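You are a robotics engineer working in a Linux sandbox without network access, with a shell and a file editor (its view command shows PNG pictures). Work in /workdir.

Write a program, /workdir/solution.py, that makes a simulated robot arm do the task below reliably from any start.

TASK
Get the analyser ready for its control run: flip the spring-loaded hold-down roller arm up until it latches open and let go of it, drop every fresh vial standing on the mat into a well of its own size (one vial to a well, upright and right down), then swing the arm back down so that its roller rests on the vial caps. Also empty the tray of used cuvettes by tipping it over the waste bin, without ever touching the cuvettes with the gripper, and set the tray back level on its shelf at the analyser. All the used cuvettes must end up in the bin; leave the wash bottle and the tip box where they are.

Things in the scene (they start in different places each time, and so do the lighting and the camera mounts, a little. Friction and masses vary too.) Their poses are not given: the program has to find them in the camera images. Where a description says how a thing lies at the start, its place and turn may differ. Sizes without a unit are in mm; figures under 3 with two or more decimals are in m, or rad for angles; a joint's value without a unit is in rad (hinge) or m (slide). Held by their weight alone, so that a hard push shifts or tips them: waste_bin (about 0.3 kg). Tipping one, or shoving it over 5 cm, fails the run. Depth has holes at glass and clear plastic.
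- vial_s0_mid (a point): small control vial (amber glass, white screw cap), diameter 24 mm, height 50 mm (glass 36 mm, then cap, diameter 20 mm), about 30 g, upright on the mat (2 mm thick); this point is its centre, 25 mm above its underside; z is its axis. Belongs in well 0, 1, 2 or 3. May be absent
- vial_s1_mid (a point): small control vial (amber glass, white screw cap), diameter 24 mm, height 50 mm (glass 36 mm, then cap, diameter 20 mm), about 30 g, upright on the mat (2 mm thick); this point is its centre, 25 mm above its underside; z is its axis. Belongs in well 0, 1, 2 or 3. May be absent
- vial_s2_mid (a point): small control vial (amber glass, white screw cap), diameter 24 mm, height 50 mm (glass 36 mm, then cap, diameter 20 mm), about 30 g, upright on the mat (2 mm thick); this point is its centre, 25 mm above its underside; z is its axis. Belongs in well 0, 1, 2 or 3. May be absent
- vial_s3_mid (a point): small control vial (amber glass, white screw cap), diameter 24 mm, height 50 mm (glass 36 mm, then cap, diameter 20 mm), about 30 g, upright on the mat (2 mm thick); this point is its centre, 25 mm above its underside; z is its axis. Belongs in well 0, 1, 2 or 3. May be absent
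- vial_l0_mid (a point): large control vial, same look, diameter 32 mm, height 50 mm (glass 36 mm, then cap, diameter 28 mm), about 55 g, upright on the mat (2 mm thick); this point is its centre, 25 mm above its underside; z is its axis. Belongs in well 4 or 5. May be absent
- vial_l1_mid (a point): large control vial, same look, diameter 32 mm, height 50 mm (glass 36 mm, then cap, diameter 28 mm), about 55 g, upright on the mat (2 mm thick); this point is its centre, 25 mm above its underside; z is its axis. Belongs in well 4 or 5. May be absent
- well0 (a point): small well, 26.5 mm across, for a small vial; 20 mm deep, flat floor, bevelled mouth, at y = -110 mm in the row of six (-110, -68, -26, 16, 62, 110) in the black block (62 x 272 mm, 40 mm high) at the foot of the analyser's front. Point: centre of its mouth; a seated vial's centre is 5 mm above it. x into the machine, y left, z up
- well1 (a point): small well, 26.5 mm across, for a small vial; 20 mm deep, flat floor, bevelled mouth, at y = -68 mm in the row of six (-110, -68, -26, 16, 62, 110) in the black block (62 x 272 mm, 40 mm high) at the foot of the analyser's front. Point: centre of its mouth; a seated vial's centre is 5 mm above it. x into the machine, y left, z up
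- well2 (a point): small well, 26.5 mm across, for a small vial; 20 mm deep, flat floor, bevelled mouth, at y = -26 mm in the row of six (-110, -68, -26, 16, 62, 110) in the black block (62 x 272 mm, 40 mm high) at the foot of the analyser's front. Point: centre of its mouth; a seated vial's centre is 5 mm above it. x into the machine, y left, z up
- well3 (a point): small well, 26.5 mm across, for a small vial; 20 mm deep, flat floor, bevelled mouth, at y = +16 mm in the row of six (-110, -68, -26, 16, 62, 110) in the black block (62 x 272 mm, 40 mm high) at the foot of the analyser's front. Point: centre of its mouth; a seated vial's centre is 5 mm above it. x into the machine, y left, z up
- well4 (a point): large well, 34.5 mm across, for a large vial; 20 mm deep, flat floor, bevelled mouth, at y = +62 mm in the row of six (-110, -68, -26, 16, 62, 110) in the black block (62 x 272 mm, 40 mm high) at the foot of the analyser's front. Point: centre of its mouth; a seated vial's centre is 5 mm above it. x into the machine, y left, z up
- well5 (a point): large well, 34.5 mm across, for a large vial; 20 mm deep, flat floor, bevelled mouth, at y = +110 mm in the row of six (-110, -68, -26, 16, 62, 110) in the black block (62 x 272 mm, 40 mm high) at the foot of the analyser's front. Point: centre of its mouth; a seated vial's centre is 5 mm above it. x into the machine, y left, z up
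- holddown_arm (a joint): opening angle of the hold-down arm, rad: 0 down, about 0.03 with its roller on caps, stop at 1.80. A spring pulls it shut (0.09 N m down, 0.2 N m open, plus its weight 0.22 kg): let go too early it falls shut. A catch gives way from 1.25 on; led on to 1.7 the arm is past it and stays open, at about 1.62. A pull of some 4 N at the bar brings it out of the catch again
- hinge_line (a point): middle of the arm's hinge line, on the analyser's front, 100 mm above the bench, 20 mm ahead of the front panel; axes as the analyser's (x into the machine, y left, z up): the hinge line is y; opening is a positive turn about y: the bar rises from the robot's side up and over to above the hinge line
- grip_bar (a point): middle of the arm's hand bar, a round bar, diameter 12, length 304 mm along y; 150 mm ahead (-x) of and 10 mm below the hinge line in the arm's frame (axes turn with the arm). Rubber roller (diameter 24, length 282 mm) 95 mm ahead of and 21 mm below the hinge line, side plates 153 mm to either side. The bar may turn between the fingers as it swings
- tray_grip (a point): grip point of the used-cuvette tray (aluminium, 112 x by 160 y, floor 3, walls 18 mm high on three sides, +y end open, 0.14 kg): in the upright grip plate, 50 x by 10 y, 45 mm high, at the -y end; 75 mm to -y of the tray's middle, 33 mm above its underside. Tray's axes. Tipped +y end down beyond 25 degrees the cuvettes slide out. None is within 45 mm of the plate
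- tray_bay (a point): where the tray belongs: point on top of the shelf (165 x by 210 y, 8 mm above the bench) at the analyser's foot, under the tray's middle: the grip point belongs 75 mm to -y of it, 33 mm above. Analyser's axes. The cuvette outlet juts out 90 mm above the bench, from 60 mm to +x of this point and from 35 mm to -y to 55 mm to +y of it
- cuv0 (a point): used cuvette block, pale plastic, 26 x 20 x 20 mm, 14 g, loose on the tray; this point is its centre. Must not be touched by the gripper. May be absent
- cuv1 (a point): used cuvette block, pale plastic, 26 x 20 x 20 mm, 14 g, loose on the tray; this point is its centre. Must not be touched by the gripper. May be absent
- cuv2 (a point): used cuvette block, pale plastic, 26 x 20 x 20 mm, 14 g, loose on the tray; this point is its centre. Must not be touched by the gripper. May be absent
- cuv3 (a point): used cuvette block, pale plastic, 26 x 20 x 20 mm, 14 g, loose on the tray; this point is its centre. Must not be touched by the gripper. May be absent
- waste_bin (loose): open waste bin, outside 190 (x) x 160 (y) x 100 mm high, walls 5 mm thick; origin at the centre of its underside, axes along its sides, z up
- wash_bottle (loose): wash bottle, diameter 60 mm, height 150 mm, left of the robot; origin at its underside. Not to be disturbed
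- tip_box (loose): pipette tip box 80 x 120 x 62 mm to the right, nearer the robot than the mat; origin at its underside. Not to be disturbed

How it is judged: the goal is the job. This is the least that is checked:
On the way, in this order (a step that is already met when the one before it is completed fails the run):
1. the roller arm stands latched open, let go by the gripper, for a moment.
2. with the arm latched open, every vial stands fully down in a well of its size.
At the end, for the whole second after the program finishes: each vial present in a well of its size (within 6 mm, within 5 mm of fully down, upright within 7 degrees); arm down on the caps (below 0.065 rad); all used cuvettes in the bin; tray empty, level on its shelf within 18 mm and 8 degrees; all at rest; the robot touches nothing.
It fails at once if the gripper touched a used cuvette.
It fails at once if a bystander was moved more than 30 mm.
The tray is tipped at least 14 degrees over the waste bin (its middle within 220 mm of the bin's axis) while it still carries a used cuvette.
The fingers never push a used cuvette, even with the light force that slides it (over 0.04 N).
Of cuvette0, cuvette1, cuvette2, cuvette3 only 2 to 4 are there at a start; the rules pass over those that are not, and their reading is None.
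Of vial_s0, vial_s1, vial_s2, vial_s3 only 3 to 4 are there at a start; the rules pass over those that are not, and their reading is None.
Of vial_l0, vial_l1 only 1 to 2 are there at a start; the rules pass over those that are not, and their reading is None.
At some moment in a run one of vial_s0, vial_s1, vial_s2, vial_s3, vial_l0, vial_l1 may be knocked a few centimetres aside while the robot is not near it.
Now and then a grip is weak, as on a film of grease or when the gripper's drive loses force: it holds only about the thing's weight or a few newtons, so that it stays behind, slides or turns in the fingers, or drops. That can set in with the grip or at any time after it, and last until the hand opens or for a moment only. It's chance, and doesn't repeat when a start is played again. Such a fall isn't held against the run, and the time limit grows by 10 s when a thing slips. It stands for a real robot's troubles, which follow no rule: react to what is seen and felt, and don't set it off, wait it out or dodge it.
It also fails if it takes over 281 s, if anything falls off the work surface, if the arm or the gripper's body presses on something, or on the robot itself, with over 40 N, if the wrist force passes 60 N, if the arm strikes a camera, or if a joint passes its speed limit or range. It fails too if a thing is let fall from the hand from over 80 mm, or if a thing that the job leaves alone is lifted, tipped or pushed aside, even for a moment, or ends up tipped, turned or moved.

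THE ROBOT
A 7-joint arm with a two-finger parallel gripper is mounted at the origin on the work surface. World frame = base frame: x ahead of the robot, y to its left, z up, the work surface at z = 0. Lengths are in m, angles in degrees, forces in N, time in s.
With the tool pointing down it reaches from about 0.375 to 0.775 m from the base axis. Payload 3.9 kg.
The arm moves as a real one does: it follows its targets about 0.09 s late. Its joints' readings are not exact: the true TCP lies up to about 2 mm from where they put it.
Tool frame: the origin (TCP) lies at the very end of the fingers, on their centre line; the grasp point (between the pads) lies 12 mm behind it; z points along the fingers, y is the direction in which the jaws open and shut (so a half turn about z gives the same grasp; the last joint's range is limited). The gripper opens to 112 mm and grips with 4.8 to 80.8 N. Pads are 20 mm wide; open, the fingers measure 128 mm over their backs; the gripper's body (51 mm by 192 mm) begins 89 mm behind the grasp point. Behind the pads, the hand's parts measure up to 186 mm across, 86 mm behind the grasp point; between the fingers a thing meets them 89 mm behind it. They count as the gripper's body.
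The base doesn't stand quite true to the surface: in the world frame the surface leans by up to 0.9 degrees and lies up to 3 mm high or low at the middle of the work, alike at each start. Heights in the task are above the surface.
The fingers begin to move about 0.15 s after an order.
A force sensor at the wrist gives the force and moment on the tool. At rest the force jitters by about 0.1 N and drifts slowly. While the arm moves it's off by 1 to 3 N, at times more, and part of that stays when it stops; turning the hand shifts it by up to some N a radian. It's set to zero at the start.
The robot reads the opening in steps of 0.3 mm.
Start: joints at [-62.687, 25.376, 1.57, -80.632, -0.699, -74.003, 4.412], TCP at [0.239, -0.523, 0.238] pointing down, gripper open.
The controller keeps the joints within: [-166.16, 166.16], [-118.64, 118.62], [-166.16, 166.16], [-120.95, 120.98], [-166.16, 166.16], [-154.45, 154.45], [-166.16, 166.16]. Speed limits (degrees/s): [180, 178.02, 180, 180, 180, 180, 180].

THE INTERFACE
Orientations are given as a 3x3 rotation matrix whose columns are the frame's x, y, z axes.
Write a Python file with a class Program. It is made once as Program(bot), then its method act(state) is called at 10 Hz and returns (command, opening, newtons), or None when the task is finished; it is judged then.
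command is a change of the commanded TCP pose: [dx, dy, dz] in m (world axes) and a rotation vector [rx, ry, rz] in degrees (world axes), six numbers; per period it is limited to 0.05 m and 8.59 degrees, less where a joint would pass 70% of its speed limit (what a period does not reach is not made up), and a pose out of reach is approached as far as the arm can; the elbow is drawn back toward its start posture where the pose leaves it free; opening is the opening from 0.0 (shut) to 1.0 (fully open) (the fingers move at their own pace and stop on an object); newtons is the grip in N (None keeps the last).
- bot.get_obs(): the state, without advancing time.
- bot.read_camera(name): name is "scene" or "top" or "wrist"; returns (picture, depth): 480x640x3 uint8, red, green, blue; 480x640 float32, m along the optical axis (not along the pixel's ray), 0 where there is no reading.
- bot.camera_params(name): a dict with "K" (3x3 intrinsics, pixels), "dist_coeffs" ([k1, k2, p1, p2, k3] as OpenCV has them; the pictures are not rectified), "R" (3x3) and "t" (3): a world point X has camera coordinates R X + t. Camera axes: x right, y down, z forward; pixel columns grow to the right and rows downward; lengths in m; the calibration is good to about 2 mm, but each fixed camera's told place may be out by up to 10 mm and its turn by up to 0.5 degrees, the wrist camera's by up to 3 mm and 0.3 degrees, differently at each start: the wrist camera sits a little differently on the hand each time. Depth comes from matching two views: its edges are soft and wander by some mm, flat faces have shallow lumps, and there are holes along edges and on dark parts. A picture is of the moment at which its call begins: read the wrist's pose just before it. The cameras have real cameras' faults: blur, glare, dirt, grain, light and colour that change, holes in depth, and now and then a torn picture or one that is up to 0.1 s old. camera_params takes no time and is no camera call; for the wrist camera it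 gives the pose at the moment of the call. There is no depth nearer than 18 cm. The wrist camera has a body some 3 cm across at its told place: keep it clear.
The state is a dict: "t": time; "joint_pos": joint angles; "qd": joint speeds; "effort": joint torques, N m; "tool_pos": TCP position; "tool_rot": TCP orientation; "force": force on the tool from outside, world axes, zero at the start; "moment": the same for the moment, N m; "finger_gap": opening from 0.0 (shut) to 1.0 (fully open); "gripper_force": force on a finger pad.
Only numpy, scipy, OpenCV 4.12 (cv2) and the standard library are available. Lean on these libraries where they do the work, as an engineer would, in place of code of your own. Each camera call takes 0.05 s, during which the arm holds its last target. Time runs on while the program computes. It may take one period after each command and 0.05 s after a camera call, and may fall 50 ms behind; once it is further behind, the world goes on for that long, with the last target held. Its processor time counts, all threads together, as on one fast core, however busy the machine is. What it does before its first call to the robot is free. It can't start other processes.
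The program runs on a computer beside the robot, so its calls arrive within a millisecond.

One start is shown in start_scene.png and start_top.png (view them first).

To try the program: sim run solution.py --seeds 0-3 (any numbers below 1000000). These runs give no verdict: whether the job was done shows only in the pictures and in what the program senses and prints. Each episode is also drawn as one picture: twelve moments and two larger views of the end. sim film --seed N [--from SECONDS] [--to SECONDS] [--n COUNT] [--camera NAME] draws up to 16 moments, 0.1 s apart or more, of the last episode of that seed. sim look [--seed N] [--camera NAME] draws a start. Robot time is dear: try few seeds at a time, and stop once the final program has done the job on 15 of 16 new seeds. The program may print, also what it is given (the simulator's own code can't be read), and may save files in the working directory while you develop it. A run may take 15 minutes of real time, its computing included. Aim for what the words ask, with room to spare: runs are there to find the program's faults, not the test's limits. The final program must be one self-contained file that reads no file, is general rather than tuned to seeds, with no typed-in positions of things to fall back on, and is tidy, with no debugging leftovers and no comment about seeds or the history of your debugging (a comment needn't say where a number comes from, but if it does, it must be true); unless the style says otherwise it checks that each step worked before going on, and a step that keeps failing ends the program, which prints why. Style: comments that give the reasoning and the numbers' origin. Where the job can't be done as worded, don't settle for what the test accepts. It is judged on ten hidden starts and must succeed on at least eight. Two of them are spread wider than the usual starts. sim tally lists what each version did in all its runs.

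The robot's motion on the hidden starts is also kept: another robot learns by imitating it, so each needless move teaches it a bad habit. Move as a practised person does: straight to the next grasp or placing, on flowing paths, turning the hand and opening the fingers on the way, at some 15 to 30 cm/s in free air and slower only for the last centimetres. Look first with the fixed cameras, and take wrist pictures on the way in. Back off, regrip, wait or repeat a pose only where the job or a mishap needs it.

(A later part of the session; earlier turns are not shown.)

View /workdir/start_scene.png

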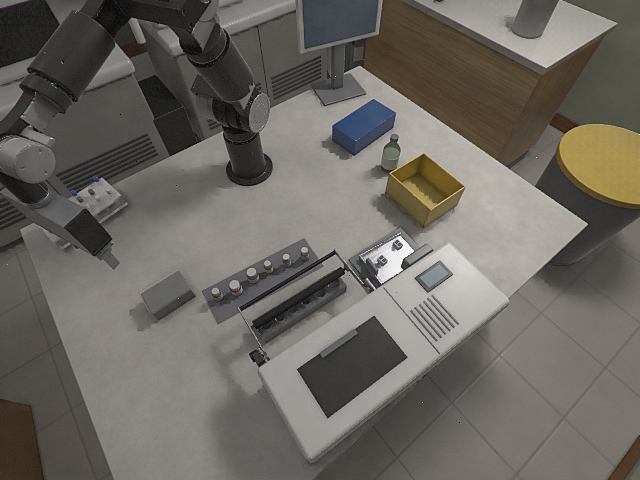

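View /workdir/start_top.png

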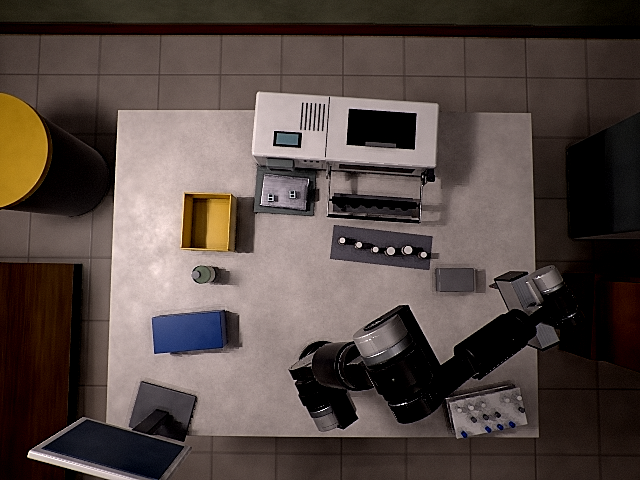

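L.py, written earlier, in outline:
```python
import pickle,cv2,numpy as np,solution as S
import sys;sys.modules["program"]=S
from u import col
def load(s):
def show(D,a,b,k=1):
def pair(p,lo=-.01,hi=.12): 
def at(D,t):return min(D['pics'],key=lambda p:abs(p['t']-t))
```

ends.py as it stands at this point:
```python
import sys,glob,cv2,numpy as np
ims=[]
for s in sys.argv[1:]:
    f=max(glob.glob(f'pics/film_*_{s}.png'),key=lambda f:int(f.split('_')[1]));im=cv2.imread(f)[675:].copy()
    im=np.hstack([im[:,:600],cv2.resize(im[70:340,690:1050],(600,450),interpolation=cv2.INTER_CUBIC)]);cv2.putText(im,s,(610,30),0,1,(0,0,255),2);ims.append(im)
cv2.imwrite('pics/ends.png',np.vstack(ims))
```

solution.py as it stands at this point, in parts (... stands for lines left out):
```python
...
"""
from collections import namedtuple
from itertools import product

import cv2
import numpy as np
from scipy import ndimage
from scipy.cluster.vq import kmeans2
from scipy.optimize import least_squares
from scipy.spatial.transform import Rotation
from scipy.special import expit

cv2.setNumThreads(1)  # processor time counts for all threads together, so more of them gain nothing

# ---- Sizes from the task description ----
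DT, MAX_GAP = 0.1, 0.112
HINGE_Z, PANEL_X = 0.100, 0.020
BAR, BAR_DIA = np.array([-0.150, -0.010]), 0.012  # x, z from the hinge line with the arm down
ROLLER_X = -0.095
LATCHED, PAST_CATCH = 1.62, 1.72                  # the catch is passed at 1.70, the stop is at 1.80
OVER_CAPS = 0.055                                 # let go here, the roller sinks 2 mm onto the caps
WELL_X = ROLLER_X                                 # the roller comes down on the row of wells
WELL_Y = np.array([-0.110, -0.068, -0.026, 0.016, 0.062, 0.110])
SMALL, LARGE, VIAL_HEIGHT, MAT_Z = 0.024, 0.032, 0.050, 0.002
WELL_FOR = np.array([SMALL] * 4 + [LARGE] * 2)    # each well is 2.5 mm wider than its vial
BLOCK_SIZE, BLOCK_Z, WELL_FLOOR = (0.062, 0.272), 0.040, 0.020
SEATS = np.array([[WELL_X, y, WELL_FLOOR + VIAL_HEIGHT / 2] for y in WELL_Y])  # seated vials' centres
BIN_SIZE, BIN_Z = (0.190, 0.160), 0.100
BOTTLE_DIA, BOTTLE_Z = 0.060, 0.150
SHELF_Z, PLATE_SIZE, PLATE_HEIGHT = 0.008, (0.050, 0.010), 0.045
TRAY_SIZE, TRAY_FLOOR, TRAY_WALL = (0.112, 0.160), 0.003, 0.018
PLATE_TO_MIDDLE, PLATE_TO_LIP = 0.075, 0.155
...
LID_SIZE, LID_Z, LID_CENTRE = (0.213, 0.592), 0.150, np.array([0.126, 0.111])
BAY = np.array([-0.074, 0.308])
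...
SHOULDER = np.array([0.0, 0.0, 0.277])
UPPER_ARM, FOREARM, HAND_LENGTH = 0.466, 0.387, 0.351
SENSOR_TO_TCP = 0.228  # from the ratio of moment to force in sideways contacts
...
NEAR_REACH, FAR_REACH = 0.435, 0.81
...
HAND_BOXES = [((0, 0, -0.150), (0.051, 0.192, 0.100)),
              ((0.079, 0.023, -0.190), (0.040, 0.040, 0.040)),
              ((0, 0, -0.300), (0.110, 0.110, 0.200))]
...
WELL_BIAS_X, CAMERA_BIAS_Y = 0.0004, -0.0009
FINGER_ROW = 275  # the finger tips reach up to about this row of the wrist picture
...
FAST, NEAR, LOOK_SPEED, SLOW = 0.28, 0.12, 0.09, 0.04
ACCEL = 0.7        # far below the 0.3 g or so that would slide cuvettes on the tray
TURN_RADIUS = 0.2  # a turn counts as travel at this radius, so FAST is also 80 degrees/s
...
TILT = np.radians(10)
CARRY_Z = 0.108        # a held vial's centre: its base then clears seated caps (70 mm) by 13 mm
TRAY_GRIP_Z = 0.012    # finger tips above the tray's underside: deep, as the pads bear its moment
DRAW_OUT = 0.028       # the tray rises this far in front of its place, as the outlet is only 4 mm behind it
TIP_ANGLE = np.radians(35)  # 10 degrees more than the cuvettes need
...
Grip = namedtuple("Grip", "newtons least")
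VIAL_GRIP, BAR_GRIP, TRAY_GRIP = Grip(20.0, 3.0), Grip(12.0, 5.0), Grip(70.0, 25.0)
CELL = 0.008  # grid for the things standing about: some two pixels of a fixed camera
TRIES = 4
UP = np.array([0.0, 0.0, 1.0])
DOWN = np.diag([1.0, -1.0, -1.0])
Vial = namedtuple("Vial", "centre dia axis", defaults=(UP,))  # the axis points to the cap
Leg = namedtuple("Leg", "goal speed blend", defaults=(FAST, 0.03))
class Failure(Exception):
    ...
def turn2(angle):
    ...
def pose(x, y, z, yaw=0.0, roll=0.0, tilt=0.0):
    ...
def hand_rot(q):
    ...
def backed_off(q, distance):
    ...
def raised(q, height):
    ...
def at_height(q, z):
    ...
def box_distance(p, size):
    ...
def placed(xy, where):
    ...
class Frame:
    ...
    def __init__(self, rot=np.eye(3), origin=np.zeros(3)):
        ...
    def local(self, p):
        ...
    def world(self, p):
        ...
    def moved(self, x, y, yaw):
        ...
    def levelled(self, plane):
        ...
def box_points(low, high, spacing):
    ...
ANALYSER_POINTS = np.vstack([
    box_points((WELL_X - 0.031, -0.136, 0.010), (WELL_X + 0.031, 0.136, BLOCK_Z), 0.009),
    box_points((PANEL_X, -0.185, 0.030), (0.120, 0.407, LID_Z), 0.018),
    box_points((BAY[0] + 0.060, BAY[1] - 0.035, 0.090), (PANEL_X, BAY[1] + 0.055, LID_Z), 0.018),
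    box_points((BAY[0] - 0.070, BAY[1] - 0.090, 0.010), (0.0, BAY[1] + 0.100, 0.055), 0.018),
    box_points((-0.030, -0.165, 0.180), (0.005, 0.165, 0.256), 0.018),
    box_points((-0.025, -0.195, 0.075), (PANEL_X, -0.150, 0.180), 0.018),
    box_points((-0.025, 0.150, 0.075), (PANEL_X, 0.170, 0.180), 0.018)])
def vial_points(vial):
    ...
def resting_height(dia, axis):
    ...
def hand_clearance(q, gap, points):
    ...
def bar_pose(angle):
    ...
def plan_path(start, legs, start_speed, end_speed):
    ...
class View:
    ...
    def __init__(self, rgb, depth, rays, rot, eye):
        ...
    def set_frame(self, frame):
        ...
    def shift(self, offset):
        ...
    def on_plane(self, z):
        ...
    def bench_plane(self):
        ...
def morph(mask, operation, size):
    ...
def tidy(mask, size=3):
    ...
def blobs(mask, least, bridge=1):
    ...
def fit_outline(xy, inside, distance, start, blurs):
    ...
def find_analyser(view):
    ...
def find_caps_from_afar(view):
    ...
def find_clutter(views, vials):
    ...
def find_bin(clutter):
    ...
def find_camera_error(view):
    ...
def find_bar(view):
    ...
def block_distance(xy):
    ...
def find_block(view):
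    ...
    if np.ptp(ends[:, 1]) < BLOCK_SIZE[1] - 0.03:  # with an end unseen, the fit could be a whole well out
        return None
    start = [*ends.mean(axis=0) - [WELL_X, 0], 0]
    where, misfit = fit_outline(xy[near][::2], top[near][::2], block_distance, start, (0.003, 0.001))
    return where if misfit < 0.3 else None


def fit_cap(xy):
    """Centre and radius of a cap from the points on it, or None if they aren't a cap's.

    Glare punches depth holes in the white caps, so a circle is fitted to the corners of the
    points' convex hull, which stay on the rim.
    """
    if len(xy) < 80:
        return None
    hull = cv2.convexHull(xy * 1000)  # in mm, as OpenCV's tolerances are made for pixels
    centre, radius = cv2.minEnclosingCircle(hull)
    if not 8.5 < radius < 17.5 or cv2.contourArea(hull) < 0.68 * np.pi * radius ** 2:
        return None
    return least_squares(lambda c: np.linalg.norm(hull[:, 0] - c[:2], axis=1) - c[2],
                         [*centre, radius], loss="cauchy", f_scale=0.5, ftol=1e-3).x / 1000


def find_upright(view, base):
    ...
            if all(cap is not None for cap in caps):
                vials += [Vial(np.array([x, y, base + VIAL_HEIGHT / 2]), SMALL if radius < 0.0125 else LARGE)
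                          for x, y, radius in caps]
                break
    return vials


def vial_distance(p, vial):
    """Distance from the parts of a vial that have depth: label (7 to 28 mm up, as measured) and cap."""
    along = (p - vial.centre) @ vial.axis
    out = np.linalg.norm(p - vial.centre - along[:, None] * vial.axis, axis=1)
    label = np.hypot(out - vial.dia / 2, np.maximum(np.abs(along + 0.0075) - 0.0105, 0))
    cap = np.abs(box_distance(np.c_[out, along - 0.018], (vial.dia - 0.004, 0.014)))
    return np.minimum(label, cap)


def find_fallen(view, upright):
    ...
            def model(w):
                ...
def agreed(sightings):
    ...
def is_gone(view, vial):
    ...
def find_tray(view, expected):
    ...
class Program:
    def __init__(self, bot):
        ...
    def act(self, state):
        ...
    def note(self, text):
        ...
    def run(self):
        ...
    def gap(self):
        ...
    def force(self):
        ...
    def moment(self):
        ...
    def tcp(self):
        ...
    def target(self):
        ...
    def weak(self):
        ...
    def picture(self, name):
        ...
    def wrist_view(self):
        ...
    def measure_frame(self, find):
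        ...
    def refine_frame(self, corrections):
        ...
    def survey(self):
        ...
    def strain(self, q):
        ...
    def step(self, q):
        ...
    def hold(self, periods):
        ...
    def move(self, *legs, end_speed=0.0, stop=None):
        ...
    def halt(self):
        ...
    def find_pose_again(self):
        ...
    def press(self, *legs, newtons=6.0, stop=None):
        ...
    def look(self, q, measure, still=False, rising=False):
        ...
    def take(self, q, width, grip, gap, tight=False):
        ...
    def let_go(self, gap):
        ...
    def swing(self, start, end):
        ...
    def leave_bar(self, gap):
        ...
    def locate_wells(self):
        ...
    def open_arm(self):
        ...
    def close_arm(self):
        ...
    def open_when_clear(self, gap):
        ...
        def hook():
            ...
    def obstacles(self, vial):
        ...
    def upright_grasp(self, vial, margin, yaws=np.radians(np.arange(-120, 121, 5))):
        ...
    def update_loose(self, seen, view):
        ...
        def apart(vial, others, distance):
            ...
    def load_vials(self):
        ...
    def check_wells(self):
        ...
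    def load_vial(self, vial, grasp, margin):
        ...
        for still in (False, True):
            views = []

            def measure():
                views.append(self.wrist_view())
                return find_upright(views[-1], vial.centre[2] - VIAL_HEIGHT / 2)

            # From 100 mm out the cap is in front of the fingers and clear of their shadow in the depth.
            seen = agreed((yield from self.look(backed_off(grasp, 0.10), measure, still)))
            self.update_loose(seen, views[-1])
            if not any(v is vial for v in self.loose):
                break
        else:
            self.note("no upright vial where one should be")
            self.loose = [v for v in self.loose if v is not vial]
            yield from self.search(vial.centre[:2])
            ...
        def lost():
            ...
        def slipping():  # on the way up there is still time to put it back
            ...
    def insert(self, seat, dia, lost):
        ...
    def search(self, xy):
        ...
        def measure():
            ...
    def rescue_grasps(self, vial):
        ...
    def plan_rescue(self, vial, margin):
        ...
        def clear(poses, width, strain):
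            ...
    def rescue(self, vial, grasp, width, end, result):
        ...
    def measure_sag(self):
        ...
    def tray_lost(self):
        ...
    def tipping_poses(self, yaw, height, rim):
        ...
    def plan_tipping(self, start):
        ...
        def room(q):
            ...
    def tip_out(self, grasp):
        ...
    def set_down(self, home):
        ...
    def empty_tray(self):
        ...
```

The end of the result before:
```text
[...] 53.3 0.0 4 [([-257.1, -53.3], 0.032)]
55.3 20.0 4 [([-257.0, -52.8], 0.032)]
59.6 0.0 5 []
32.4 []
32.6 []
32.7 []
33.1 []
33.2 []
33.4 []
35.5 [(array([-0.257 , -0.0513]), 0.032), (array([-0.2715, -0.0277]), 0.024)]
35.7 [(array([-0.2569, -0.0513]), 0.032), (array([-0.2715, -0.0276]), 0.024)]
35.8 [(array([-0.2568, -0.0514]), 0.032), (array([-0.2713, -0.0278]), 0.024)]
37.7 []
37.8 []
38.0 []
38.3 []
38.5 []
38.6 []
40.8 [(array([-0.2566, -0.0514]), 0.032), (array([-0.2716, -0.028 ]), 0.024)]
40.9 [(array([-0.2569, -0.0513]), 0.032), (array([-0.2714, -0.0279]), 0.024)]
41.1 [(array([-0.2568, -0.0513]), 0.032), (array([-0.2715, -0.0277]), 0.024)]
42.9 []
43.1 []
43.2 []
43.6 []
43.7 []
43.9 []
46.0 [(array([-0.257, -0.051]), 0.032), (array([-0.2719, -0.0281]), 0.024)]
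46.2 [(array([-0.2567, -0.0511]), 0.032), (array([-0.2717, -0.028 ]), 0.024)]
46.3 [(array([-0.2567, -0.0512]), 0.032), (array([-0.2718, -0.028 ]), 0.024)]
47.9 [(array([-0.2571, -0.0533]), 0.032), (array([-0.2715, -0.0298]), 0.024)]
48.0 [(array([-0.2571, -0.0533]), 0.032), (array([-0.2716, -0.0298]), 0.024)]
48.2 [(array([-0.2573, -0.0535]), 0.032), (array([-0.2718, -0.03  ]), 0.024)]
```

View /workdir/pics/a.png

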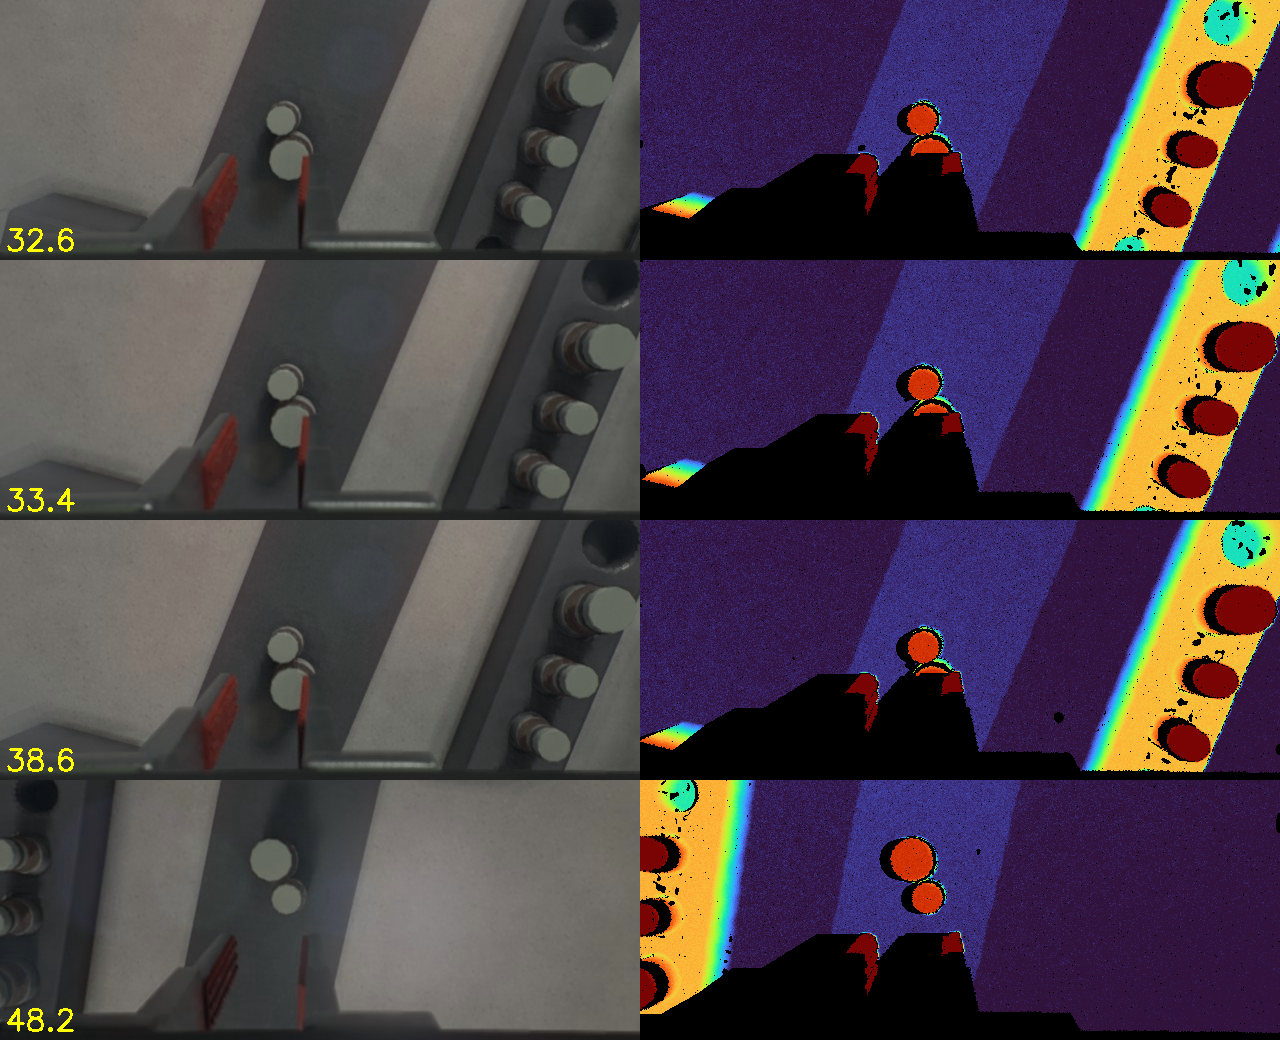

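```bash
cd /workdir && cp solution.py v22.py && cat > e17.py <<'E'
exec(open('ed.py').read())
rep("from scipy.cluster.vq import kmeans2\n","")
span("def fit_cap(xy)","def vial_distance",'''def fit_cap(p, base):
    """The vial whose cap (20 or 28 mm across) these points lie on, or None if they aren't a cap's.

    Glare punches depth holes in the white caps, so a circle is fitted to the corners of the
    points' convex hull, which stay on the rim.
    """
    face = np.abs(p[:, 2] - np.median(p[:, 2])) < 0.0025
    if face.mean() < 0.7:
        return None
    hull = cv2.convexHull(p[face, :2] * 1000)  # in mm, as OpenCV's tolerances are made for pixels
    centre, radius = cv2.minEnclosingCircle(hull)
    if not 8.5 < radius < 17.5 or cv2.contourArea(hull) < 0.68 * np.pi * radius ** 2:
        return None
    x, y, radius = least_squares(lambda c: np.linalg.norm(hull[:, 0] - c[:2], axis=1) - c[2],
                                 [*centre, radius], loss="cauchy", f_scale=0.5, ftol=1e-3).x / 1000
    return Vial(np.array([x, y, base + VIAL_HEIGHT / 2]), SMALL if radius < 0.0125 else LARGE)


def find_upright(view, base):
    """Vials standing at height base, from their caps."""
    vials = []
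    for pixels in blobs(morph(np.abs(view.z - (base + VIAL_HEIGHT)) < 0.005, cv2.MORPH_OPEN, 3), 120, bridge=17):
        fits = [fit_cap(view.points[pixels], base)]
        if fits[0] is None and len(pixels[0]) < 6000:
            # Bridging the holes also joins the caps of vials knocked together, 4 mm apart: try the pieces.
            face = np.zeros(view.z.shape, bool)
            face[pixels] = view.z[pixels] > np.median(view.z[pixels]) - 0.0025
            fits = [fit_cap(view.points[piece], base) for piece in blobs(morph(face, cv2.MORPH_OPEN, 5), 120)]
        vials += [vial for vial in fits if vial]
    return vials


''')
save()
E
python3 e17.py; cat > t10.py <<'E'
from L import *
import v22,time
tm=0
for s in (216,103,214,203,210,22,102):
    D=load(s);diff=0
    for p in D['pics']:
        if p['name']!='wrist' or p['t']<9:continue
        v=p['v'];z=v.z[::4,::4];z=z[abs(z)<.016]
        if len(z)<200:continue
        v.shift(-S.UP.astype('f4')*np.percentile(z,30))
        for b in (.002,.02):
            t=time.process_time();A=S.find_upright(v,b);tm=max(tm,time.process_time()-t);B=v22.find_upright(v,b)
            f=lambda X,Y:[(x.centre[:2].round(4).tolist(),x.dia) for x in X if not any(np.linalg.norm(x.centre-y.centre)<.0006 and x.dia==y.dia for y in Y)]
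            if f(A,B) or f(B,A):print(s,round(p['t'],1),b,'new only',f(A,B),'old only',f(B,A))
print(tm)
E
python3 t10.py
```

```text
216 32.4 0.002 new only [([-0.2724, -0.0294], 0.024)] old only []
216 32.6 0.002 new only [([-0.2727, -0.0291], 0.024)] old only []
216 32.7 0.002 new only [([-0.2727, -0.0294], 0.024)] old only []
216 33.1 0.002 new only [([-0.2723, -0.0294], 0.024)] old only []
216 33.2 0.002 new only [([-0.2724, -0.0297], 0.024)] old only []
216 33.4 0.002 new only [([-0.2724, -0.0297], 0.024)] old only []
216 37.7 0.002 new only [([-0.2727, -0.0294], 0.024)] old only []
216 37.8 0.002 new only [([-0.2726, -0.0292], 0.024)] old only []
216 38.0 0.002 new only [([-0.2726, -0.0295], 0.024)] old only []
216 38.3 0.002 new only [([-0.2722, -0.0295], 0.024)] old only []
216 38.5 0.002 new only [([-0.2725, -0.0296], 0.024)] old only []
216 38.6 0.002 new only [([-0.2724, -0.0296], 0.024)] old only []
216 42.9 0.002 new only [([-0.2724, -0.0293], 0.024)] old only []
216 43.1 0.002 new only [([-0.2726, -0.0293], 0.024)] old only []
216 43.2 0.002 new only [([-0.2722, -0.0295], 0.024)] old only []
216 43.6 0.002 new only [([-0.2724, -0.0298], 0.024)] old only []
216 43.7 0.002 new only [([-0.2722, -0.0296], 0.024)] old only []
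216 43.9 0.002 new only [([-0.2723, -0.0296], 0.024)] old only []
103 28.3 0.002 new only [([-0.2248, 0.075], 0.024)] old only [([-0.2234, 0.0766], 0.024)]
22 10.1 0.002 new only [([-0.206, 0.217], 0.024)] old only []
0.05169409099999811
```

```bash
cd /workdir && cat > e18.py <<'E'
exec(open('ed.py').read())
rep('''            # From 100 mm out the cap is in front of the fingers and clear of their shadow in the depth.
            seen = agreed((yield from self.look(backed_off(grasp, 0.10), measure, still)))''','''            # From 100 mm out the cap is in front of the fingers and clear of their shadow in the depth.
            # A second look is from further out, where the fingers hide less.
            seen = agreed((yield from self.look(backed_off(grasp, 0.14 if still else 0.10), measure, still)))''')
save()
E
python3 e18.py; cp solution.py v23.py; cat > fin.sh <<'E'
sim run solution.py --seeds $1 | tee -a fin.txt | grep -v "vial in\|drawn\|printed\|latched\|is down\|is empty"; rm -f pics/ends.png; python3 ends.py $(seq ${1%-*} ${1#*-}); sim tally | tail -1
E
rm fin.txt; bash fin.sh 300-303
```

View /workdir/pics/ends.png

```text
seed 300: ran (54.3 s, 0.1 s of it while the program computed)
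  peaks (forces smoothed over 0.04 s; joint_speed as a share of its limit): {'wrist_N': 9.23, 'joint_speed': 0.51}
      0.0 s  found the analyser, the bin and 4 vials
     53.0 s  done
seed 301: ran (56.74 s, 0.09 s of it while the program computed)
  peaks (forces smoothed over 0.04 s; joint_speed as a share of its limit): {'wrist_N': 23.05, 'joint_speed': 0.48}
      0.0 s  found the analyser, the bin and 5 vials
     55.4 s  done
seed 302: ran (63.99 s, 0.09 s of it while the program computed)
  peaks (forces smoothed over 0.04 s; joint_speed as a share of its limit): {'wrist_N': 27.27, 'joint_speed': 0.49}
      0.0 s  found the analyser, the bin and 6 vials
     62.6 s  done
seed 303: ran (63.12 s, 0.12 s of it while the program computed)
  peaks (forces smoothed over 0.04 s; joint_speed as a share of its limit): {'wrist_N': 10.68, 'joint_speed': 0.55}
      0.0 s  found the analyser, the bin and 5 vials
     61.8 s  done
4 run
version 30, solution.py as it stands: 4 runs, on seeds 300-303; peak wrist force 27 N, highest fall 65 mm, largest shift of a thing to be left alone 0 mm
```

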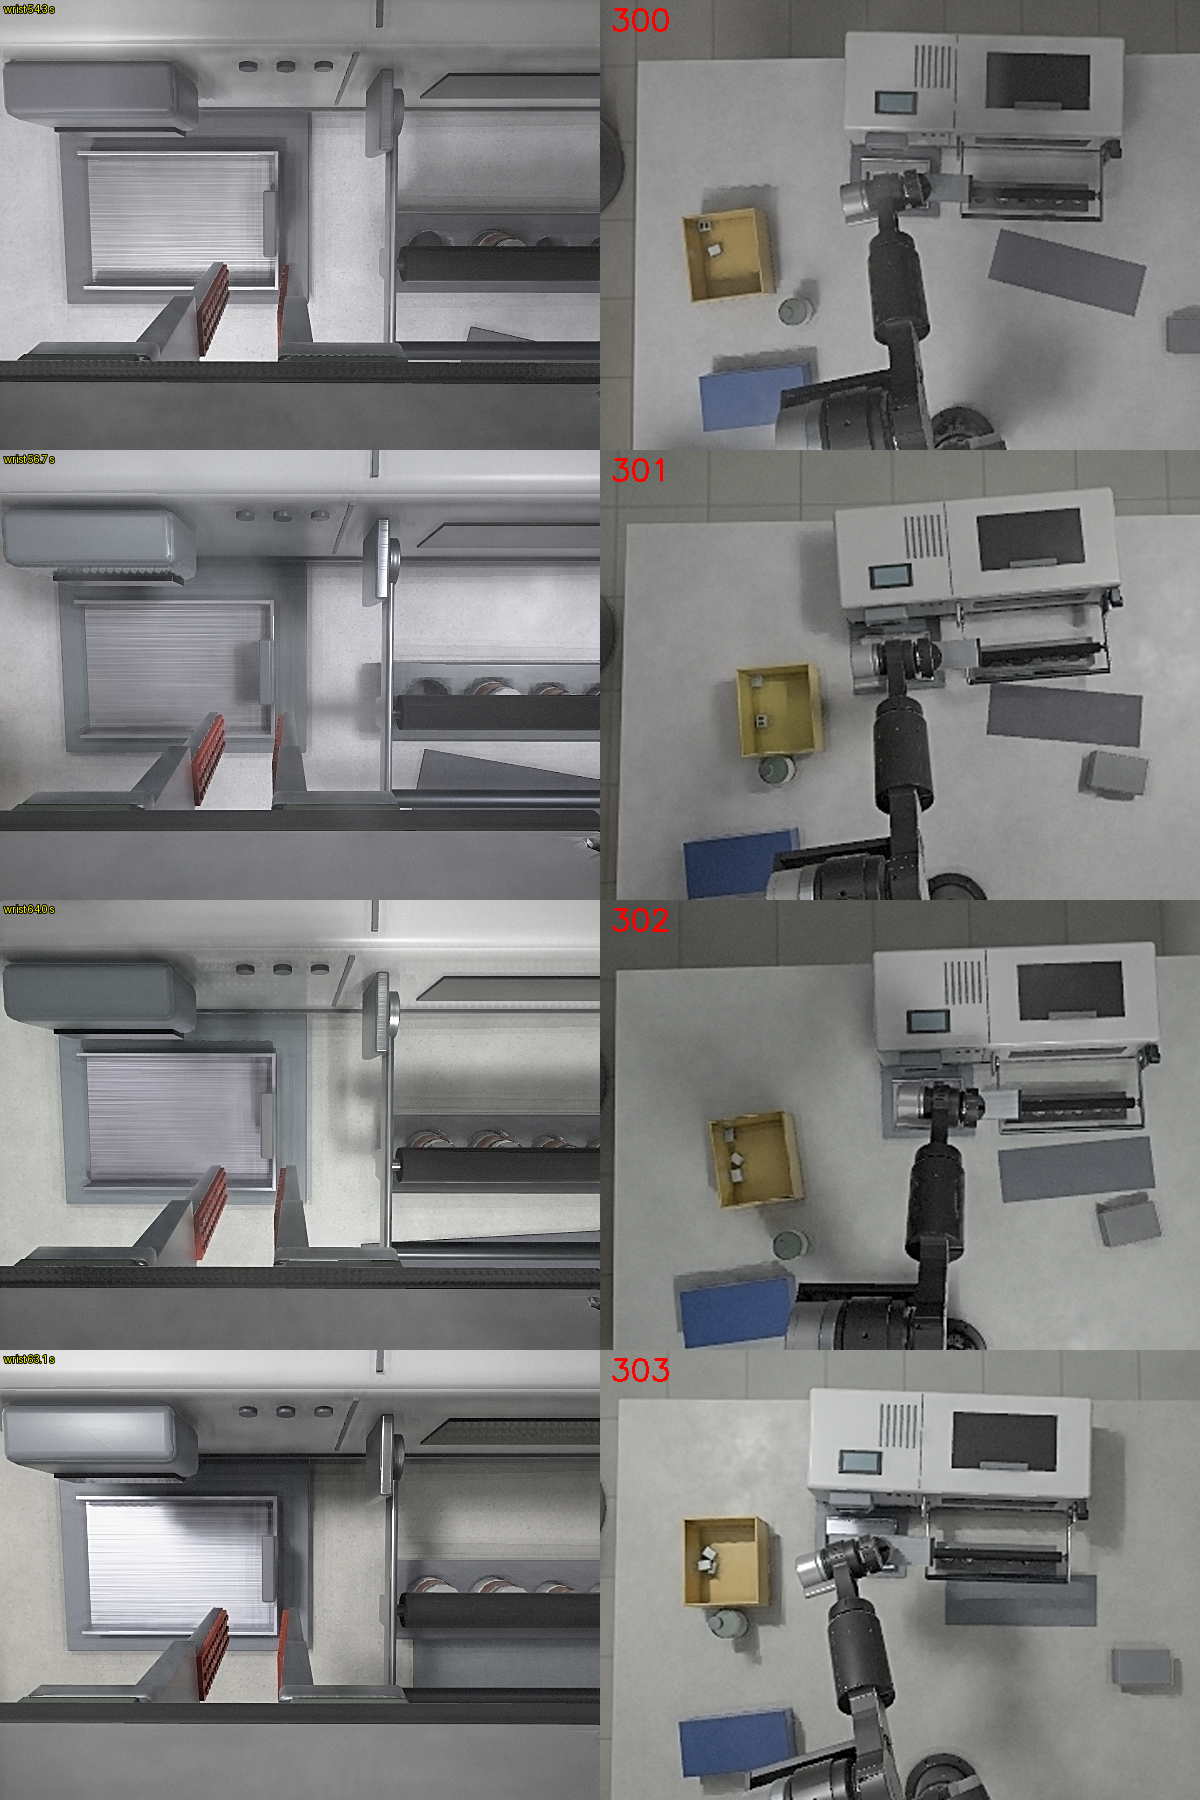

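```bash
cd /workdir && bash fin.sh 304-307
```

View /workdir/pics/ends.png

```text
seed 304: ran (65.46 s, 0.06 s of it while the program computed)
  peaks (forces smoothed over 0.04 s; joint_speed as a share of its limit): {'wrist_N': 24.98, 'joint_speed': 0.5}
      0.0 s  found the analyser, the bin and 6 vials
     64.1 s  done
seed 305: ran (64.48 s, 0.07 s of it while the program computed)
  peaks (forces smoothed over 0.04 s; joint_speed as a share of its limit): {'wrist_N': 20.9, 'joint_speed': 0.49}
      0.0 s  found the analyser, the bin and 6 vials
     63.1 s  done
seed 306: ran (61.13 s, 0.17 s of it while the program computed)
  peaks (forces smoothed over 0.04 s; joint_speed as a share of its limit): {'wrist_N': 24.66, 'joint_speed': 0.49}
      0.0 s  found the analyser, the bin and 5 vials
     59.8 s  done
seed 307: ran (52.85 s, 0.05 s of it while the program computed)
  peaks (forces smoothed over 0.04 s; joint_speed as a share of its limit): {'wrist_N': 9.92, 'joint_speed': 0.48}
      0.0 s  found the analyser, the bin and 4 vials
     51.5 s  done
4 run
version 30, solution.py as it stands: 8 runs, on seeds 300-307; peak wrist force 27 N, highest fall 75 mm, largest shift of a thing to be left alone 0 mm
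```

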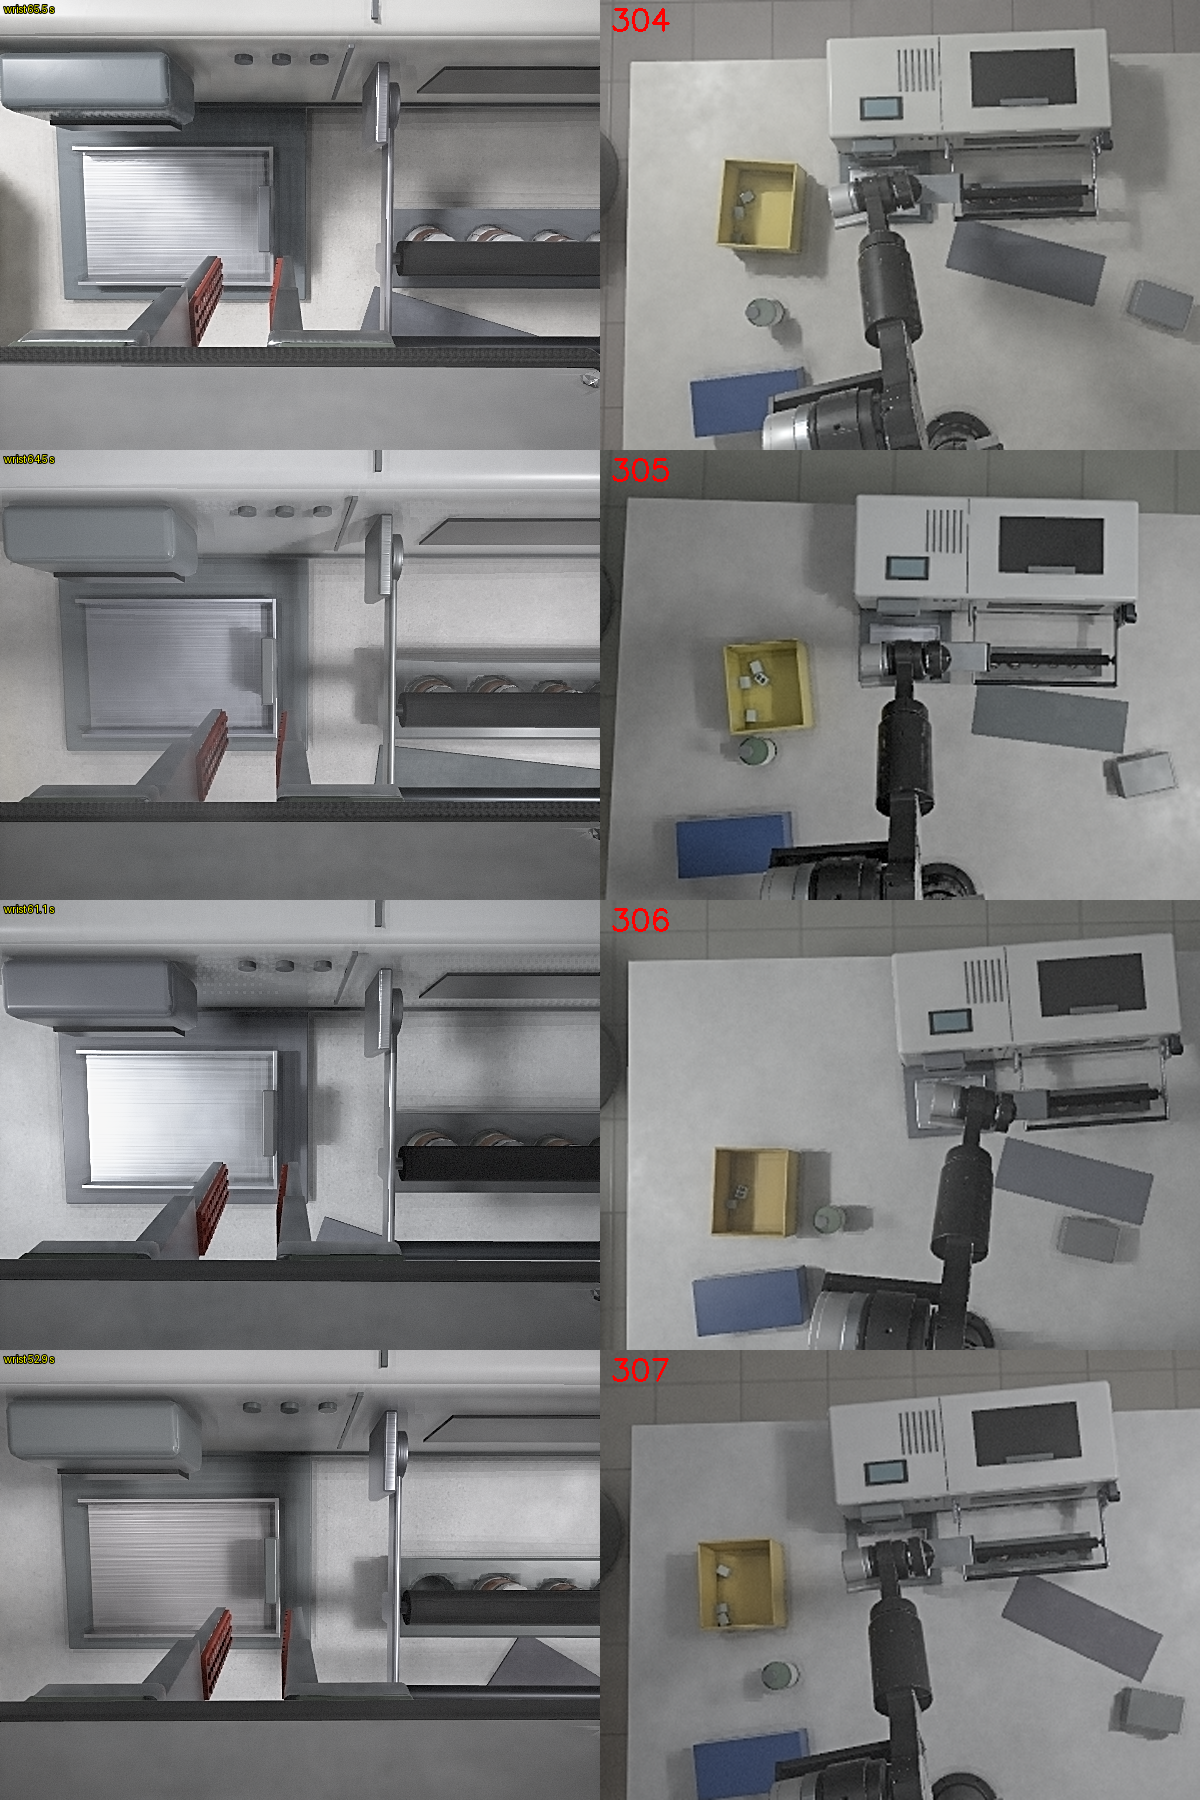

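```bash
cd /workdir && bash fin.sh 308-311
```

View /workdir/pics/ends.png

```text
seed 308: ran (59.21 s, 0.06 s of it while the program computed)
  peaks (forces smoothed over 0.04 s; joint_speed as a share of its limit): {'wrist_N': 21.35, 'joint_speed': 0.48}
      0.0 s  found the analyser, the bin and 5 vials
     57.9 s  done
seed 309: ran (65.78 s, 0.08 s of it while the program computed)
  peaks (forces smoothed over 0.04 s; joint_speed as a share of its limit): {'wrist_N': 21.91, 'joint_speed': 0.49}
      0.0 s  found the analyser, the bin and 6 vials
     13.6 s  the vial has caught on the well's mouth
     64.4 s  done
seed 310: ran (58.05 s)
  peaks (forces smoothed over 0.04 s; joint_speed as a share of its limit): {'wrist_N': 10.81, 'joint_speed': 0.47}
      0.0 s  found the analyser, the bin and 5 vials
     56.7 s  done
seed 311: ran (64.42 s, 0.22 s of it while the program computed)
  peaks (forces smoothed over 0.04 s; joint_speed as a share of its limit): {'wrist_N': 11.0, 'joint_speed': 0.5}
      0.0 s  found the analyser, the bin and 6 vials
     63.1 s  done
4 run
version 30, solution.py as it stands: 12 runs, on seeds 300-311; peak wrist force 27 N, highest fall 75 mm, largest shift of a thing to be left alone 0 mm
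```

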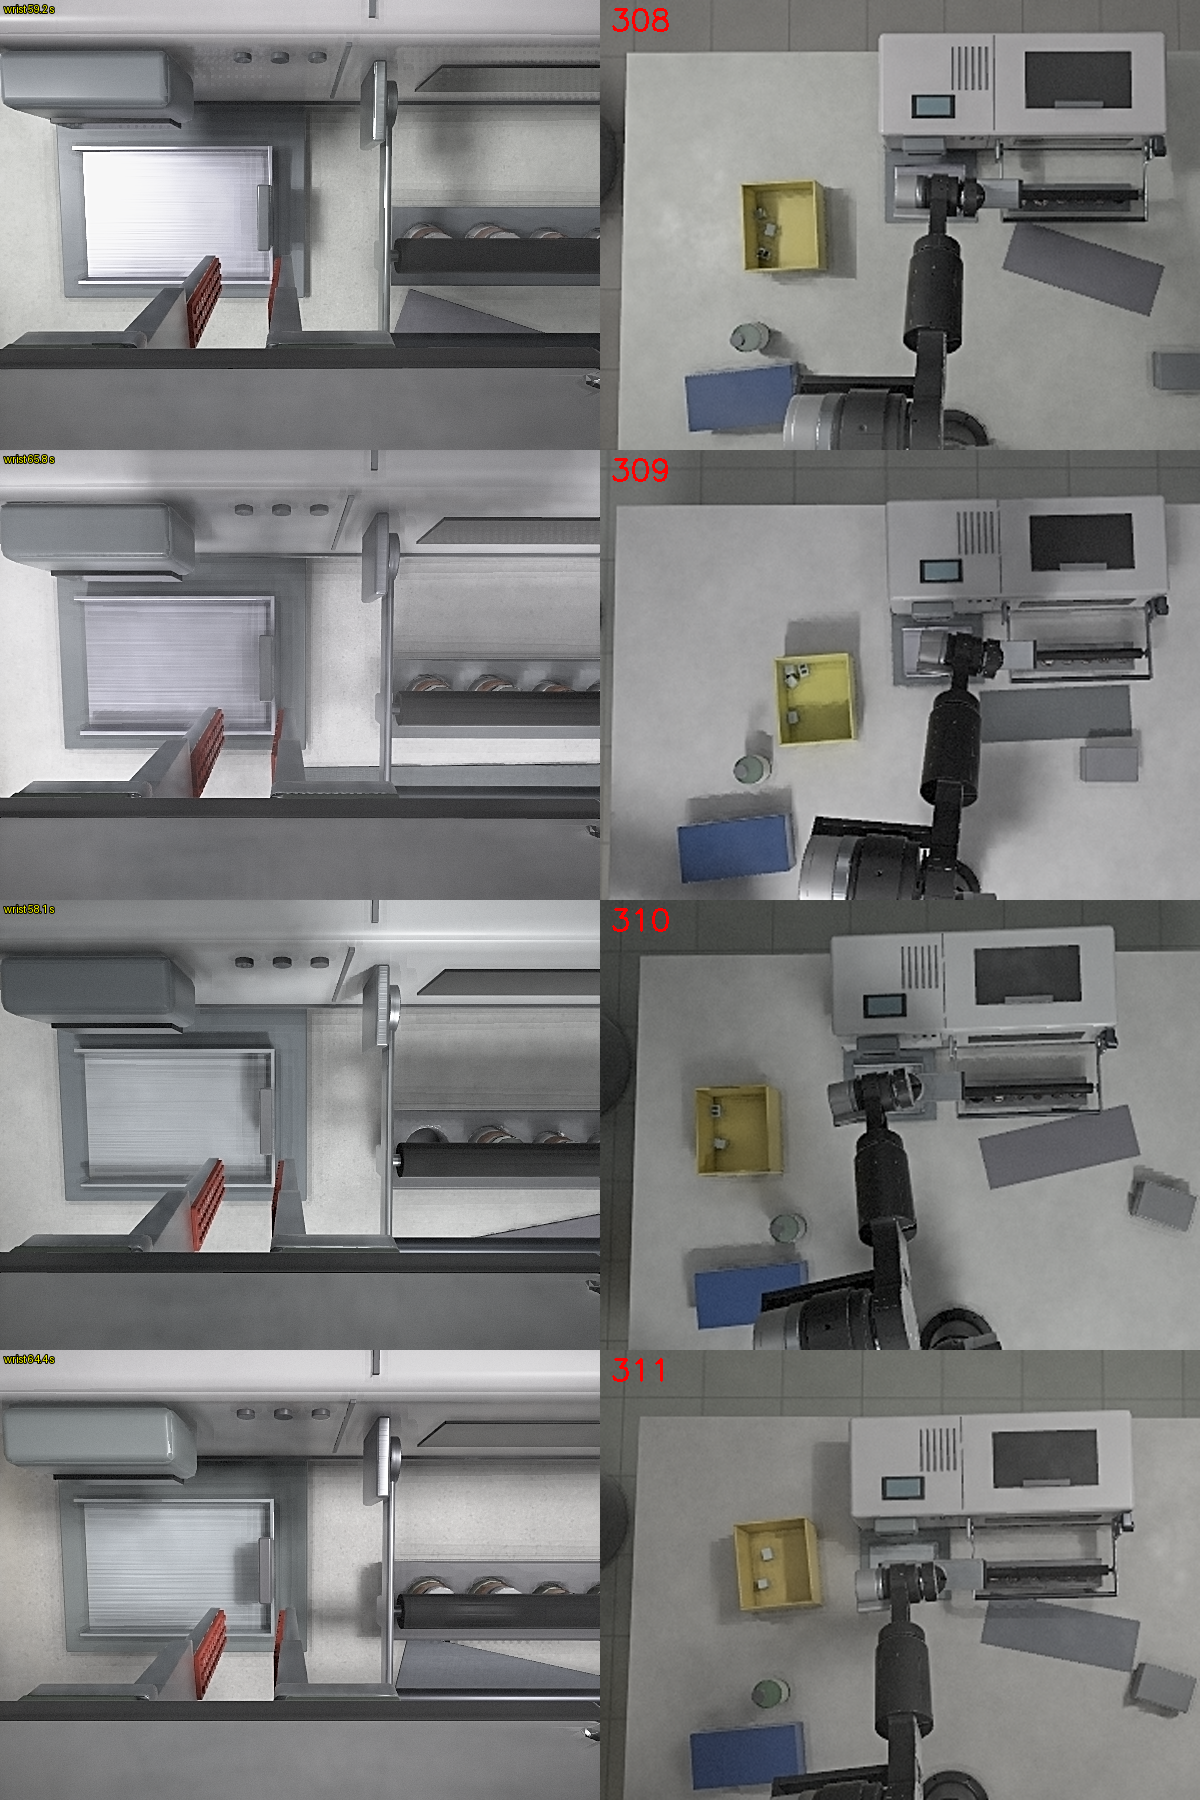

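```bash
cd /workdir && bash fin.sh 312-315; cmp solution.py v23.py && echo same; grep -n -i "seed\|debug\|todo\|open(" solution.py; grep -n "^import\|^from" solution.py; awk 'length>125' solution.py | wc -l
```

View /workdir/pics/ends.png

```text
seed 312: ran (58.5 s, 0.15 s of it while the program computed)
  peaks (forces smoothed over 0.04 s; joint_speed as a share of its limit): {'wrist_N': 9.26, 'joint_speed': 0.49}
      0.0 s  found the analyser, the bin and 5 vials
     57.1 s  done
seed 313: ran (59.98 s, 0.13 s of it while the program computed)
  peaks (forces smoothed over 0.04 s; joint_speed as a share of its limit): {'wrist_N': 16.62, 'joint_speed': 0.49}
      0.0 s  found the analyser, the bin and 5 vials
     58.6 s  done
seed 314: ran (54.78 s, 0.18 s of it while the program computed)
  peaks (forces smoothed over 0.04 s; joint_speed as a share of its limit): {'wrist_N': 23.41, 'joint_speed': 0.69}
      0.0 s  found the analyser, the bin and 4 vials
     53.4 s  done
seed 315: ran (52.8 s, 0.1 s of it while the program computed)
  peaks (forces smoothed over 0.04 s; joint_speed as a share of its limit): {'wrist_N': 16.83, 'joint_speed': 0.47}
      0.0 s  found the analyser, the bin and 4 vials
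     51.5 s  done
4 run
version 30, solution.py as it stands: 16 runs, on seeds 300-315; peak wrist force 27 N, highest fall 75 mm, largest shift of a thing to be left alone 0 mm
same
10:from collections import namedtuple
11:from itertools import product
13:import cv2
14:import numpy as np
15:from scipy import ndimage
16:from scipy.optimize import least_squares
17:from scipy.spatial.transform import Rotation
18:from scipy.special import expit
0
```

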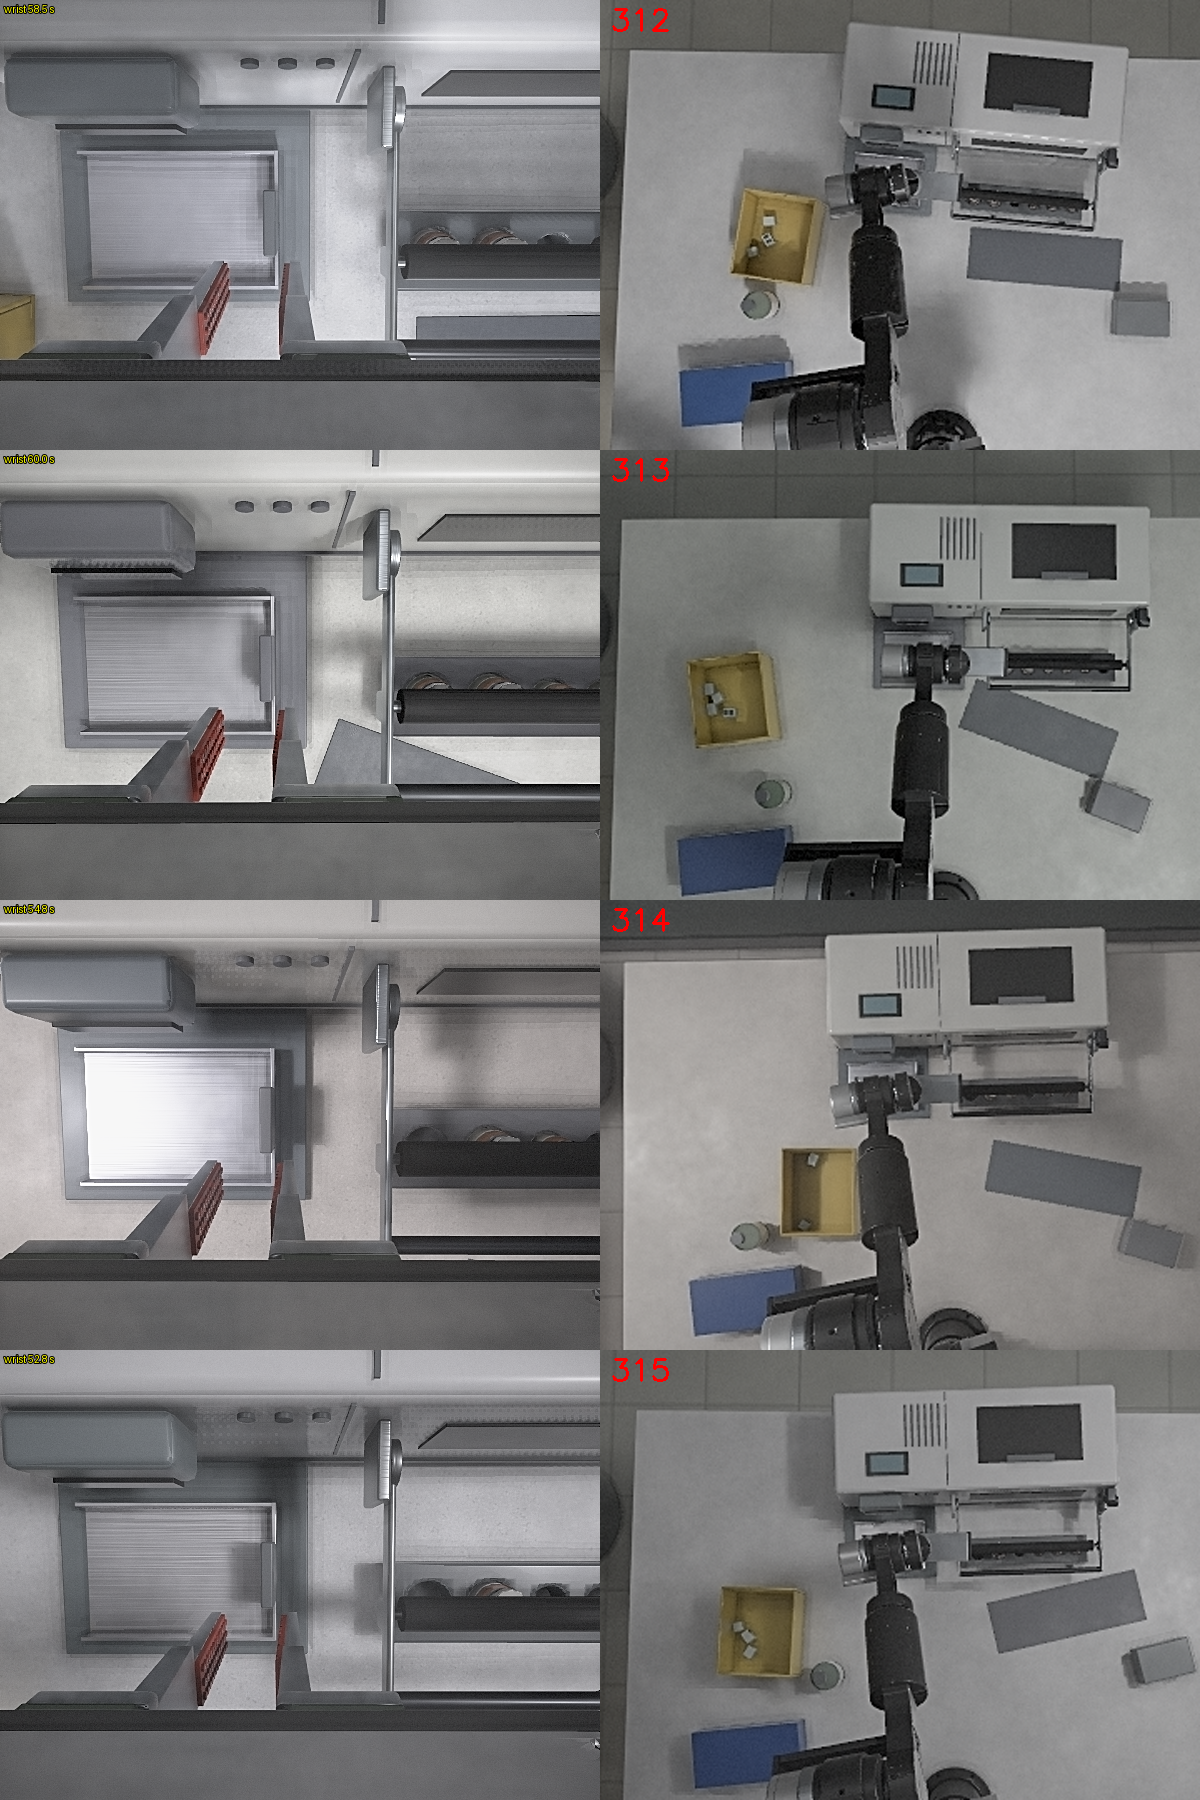

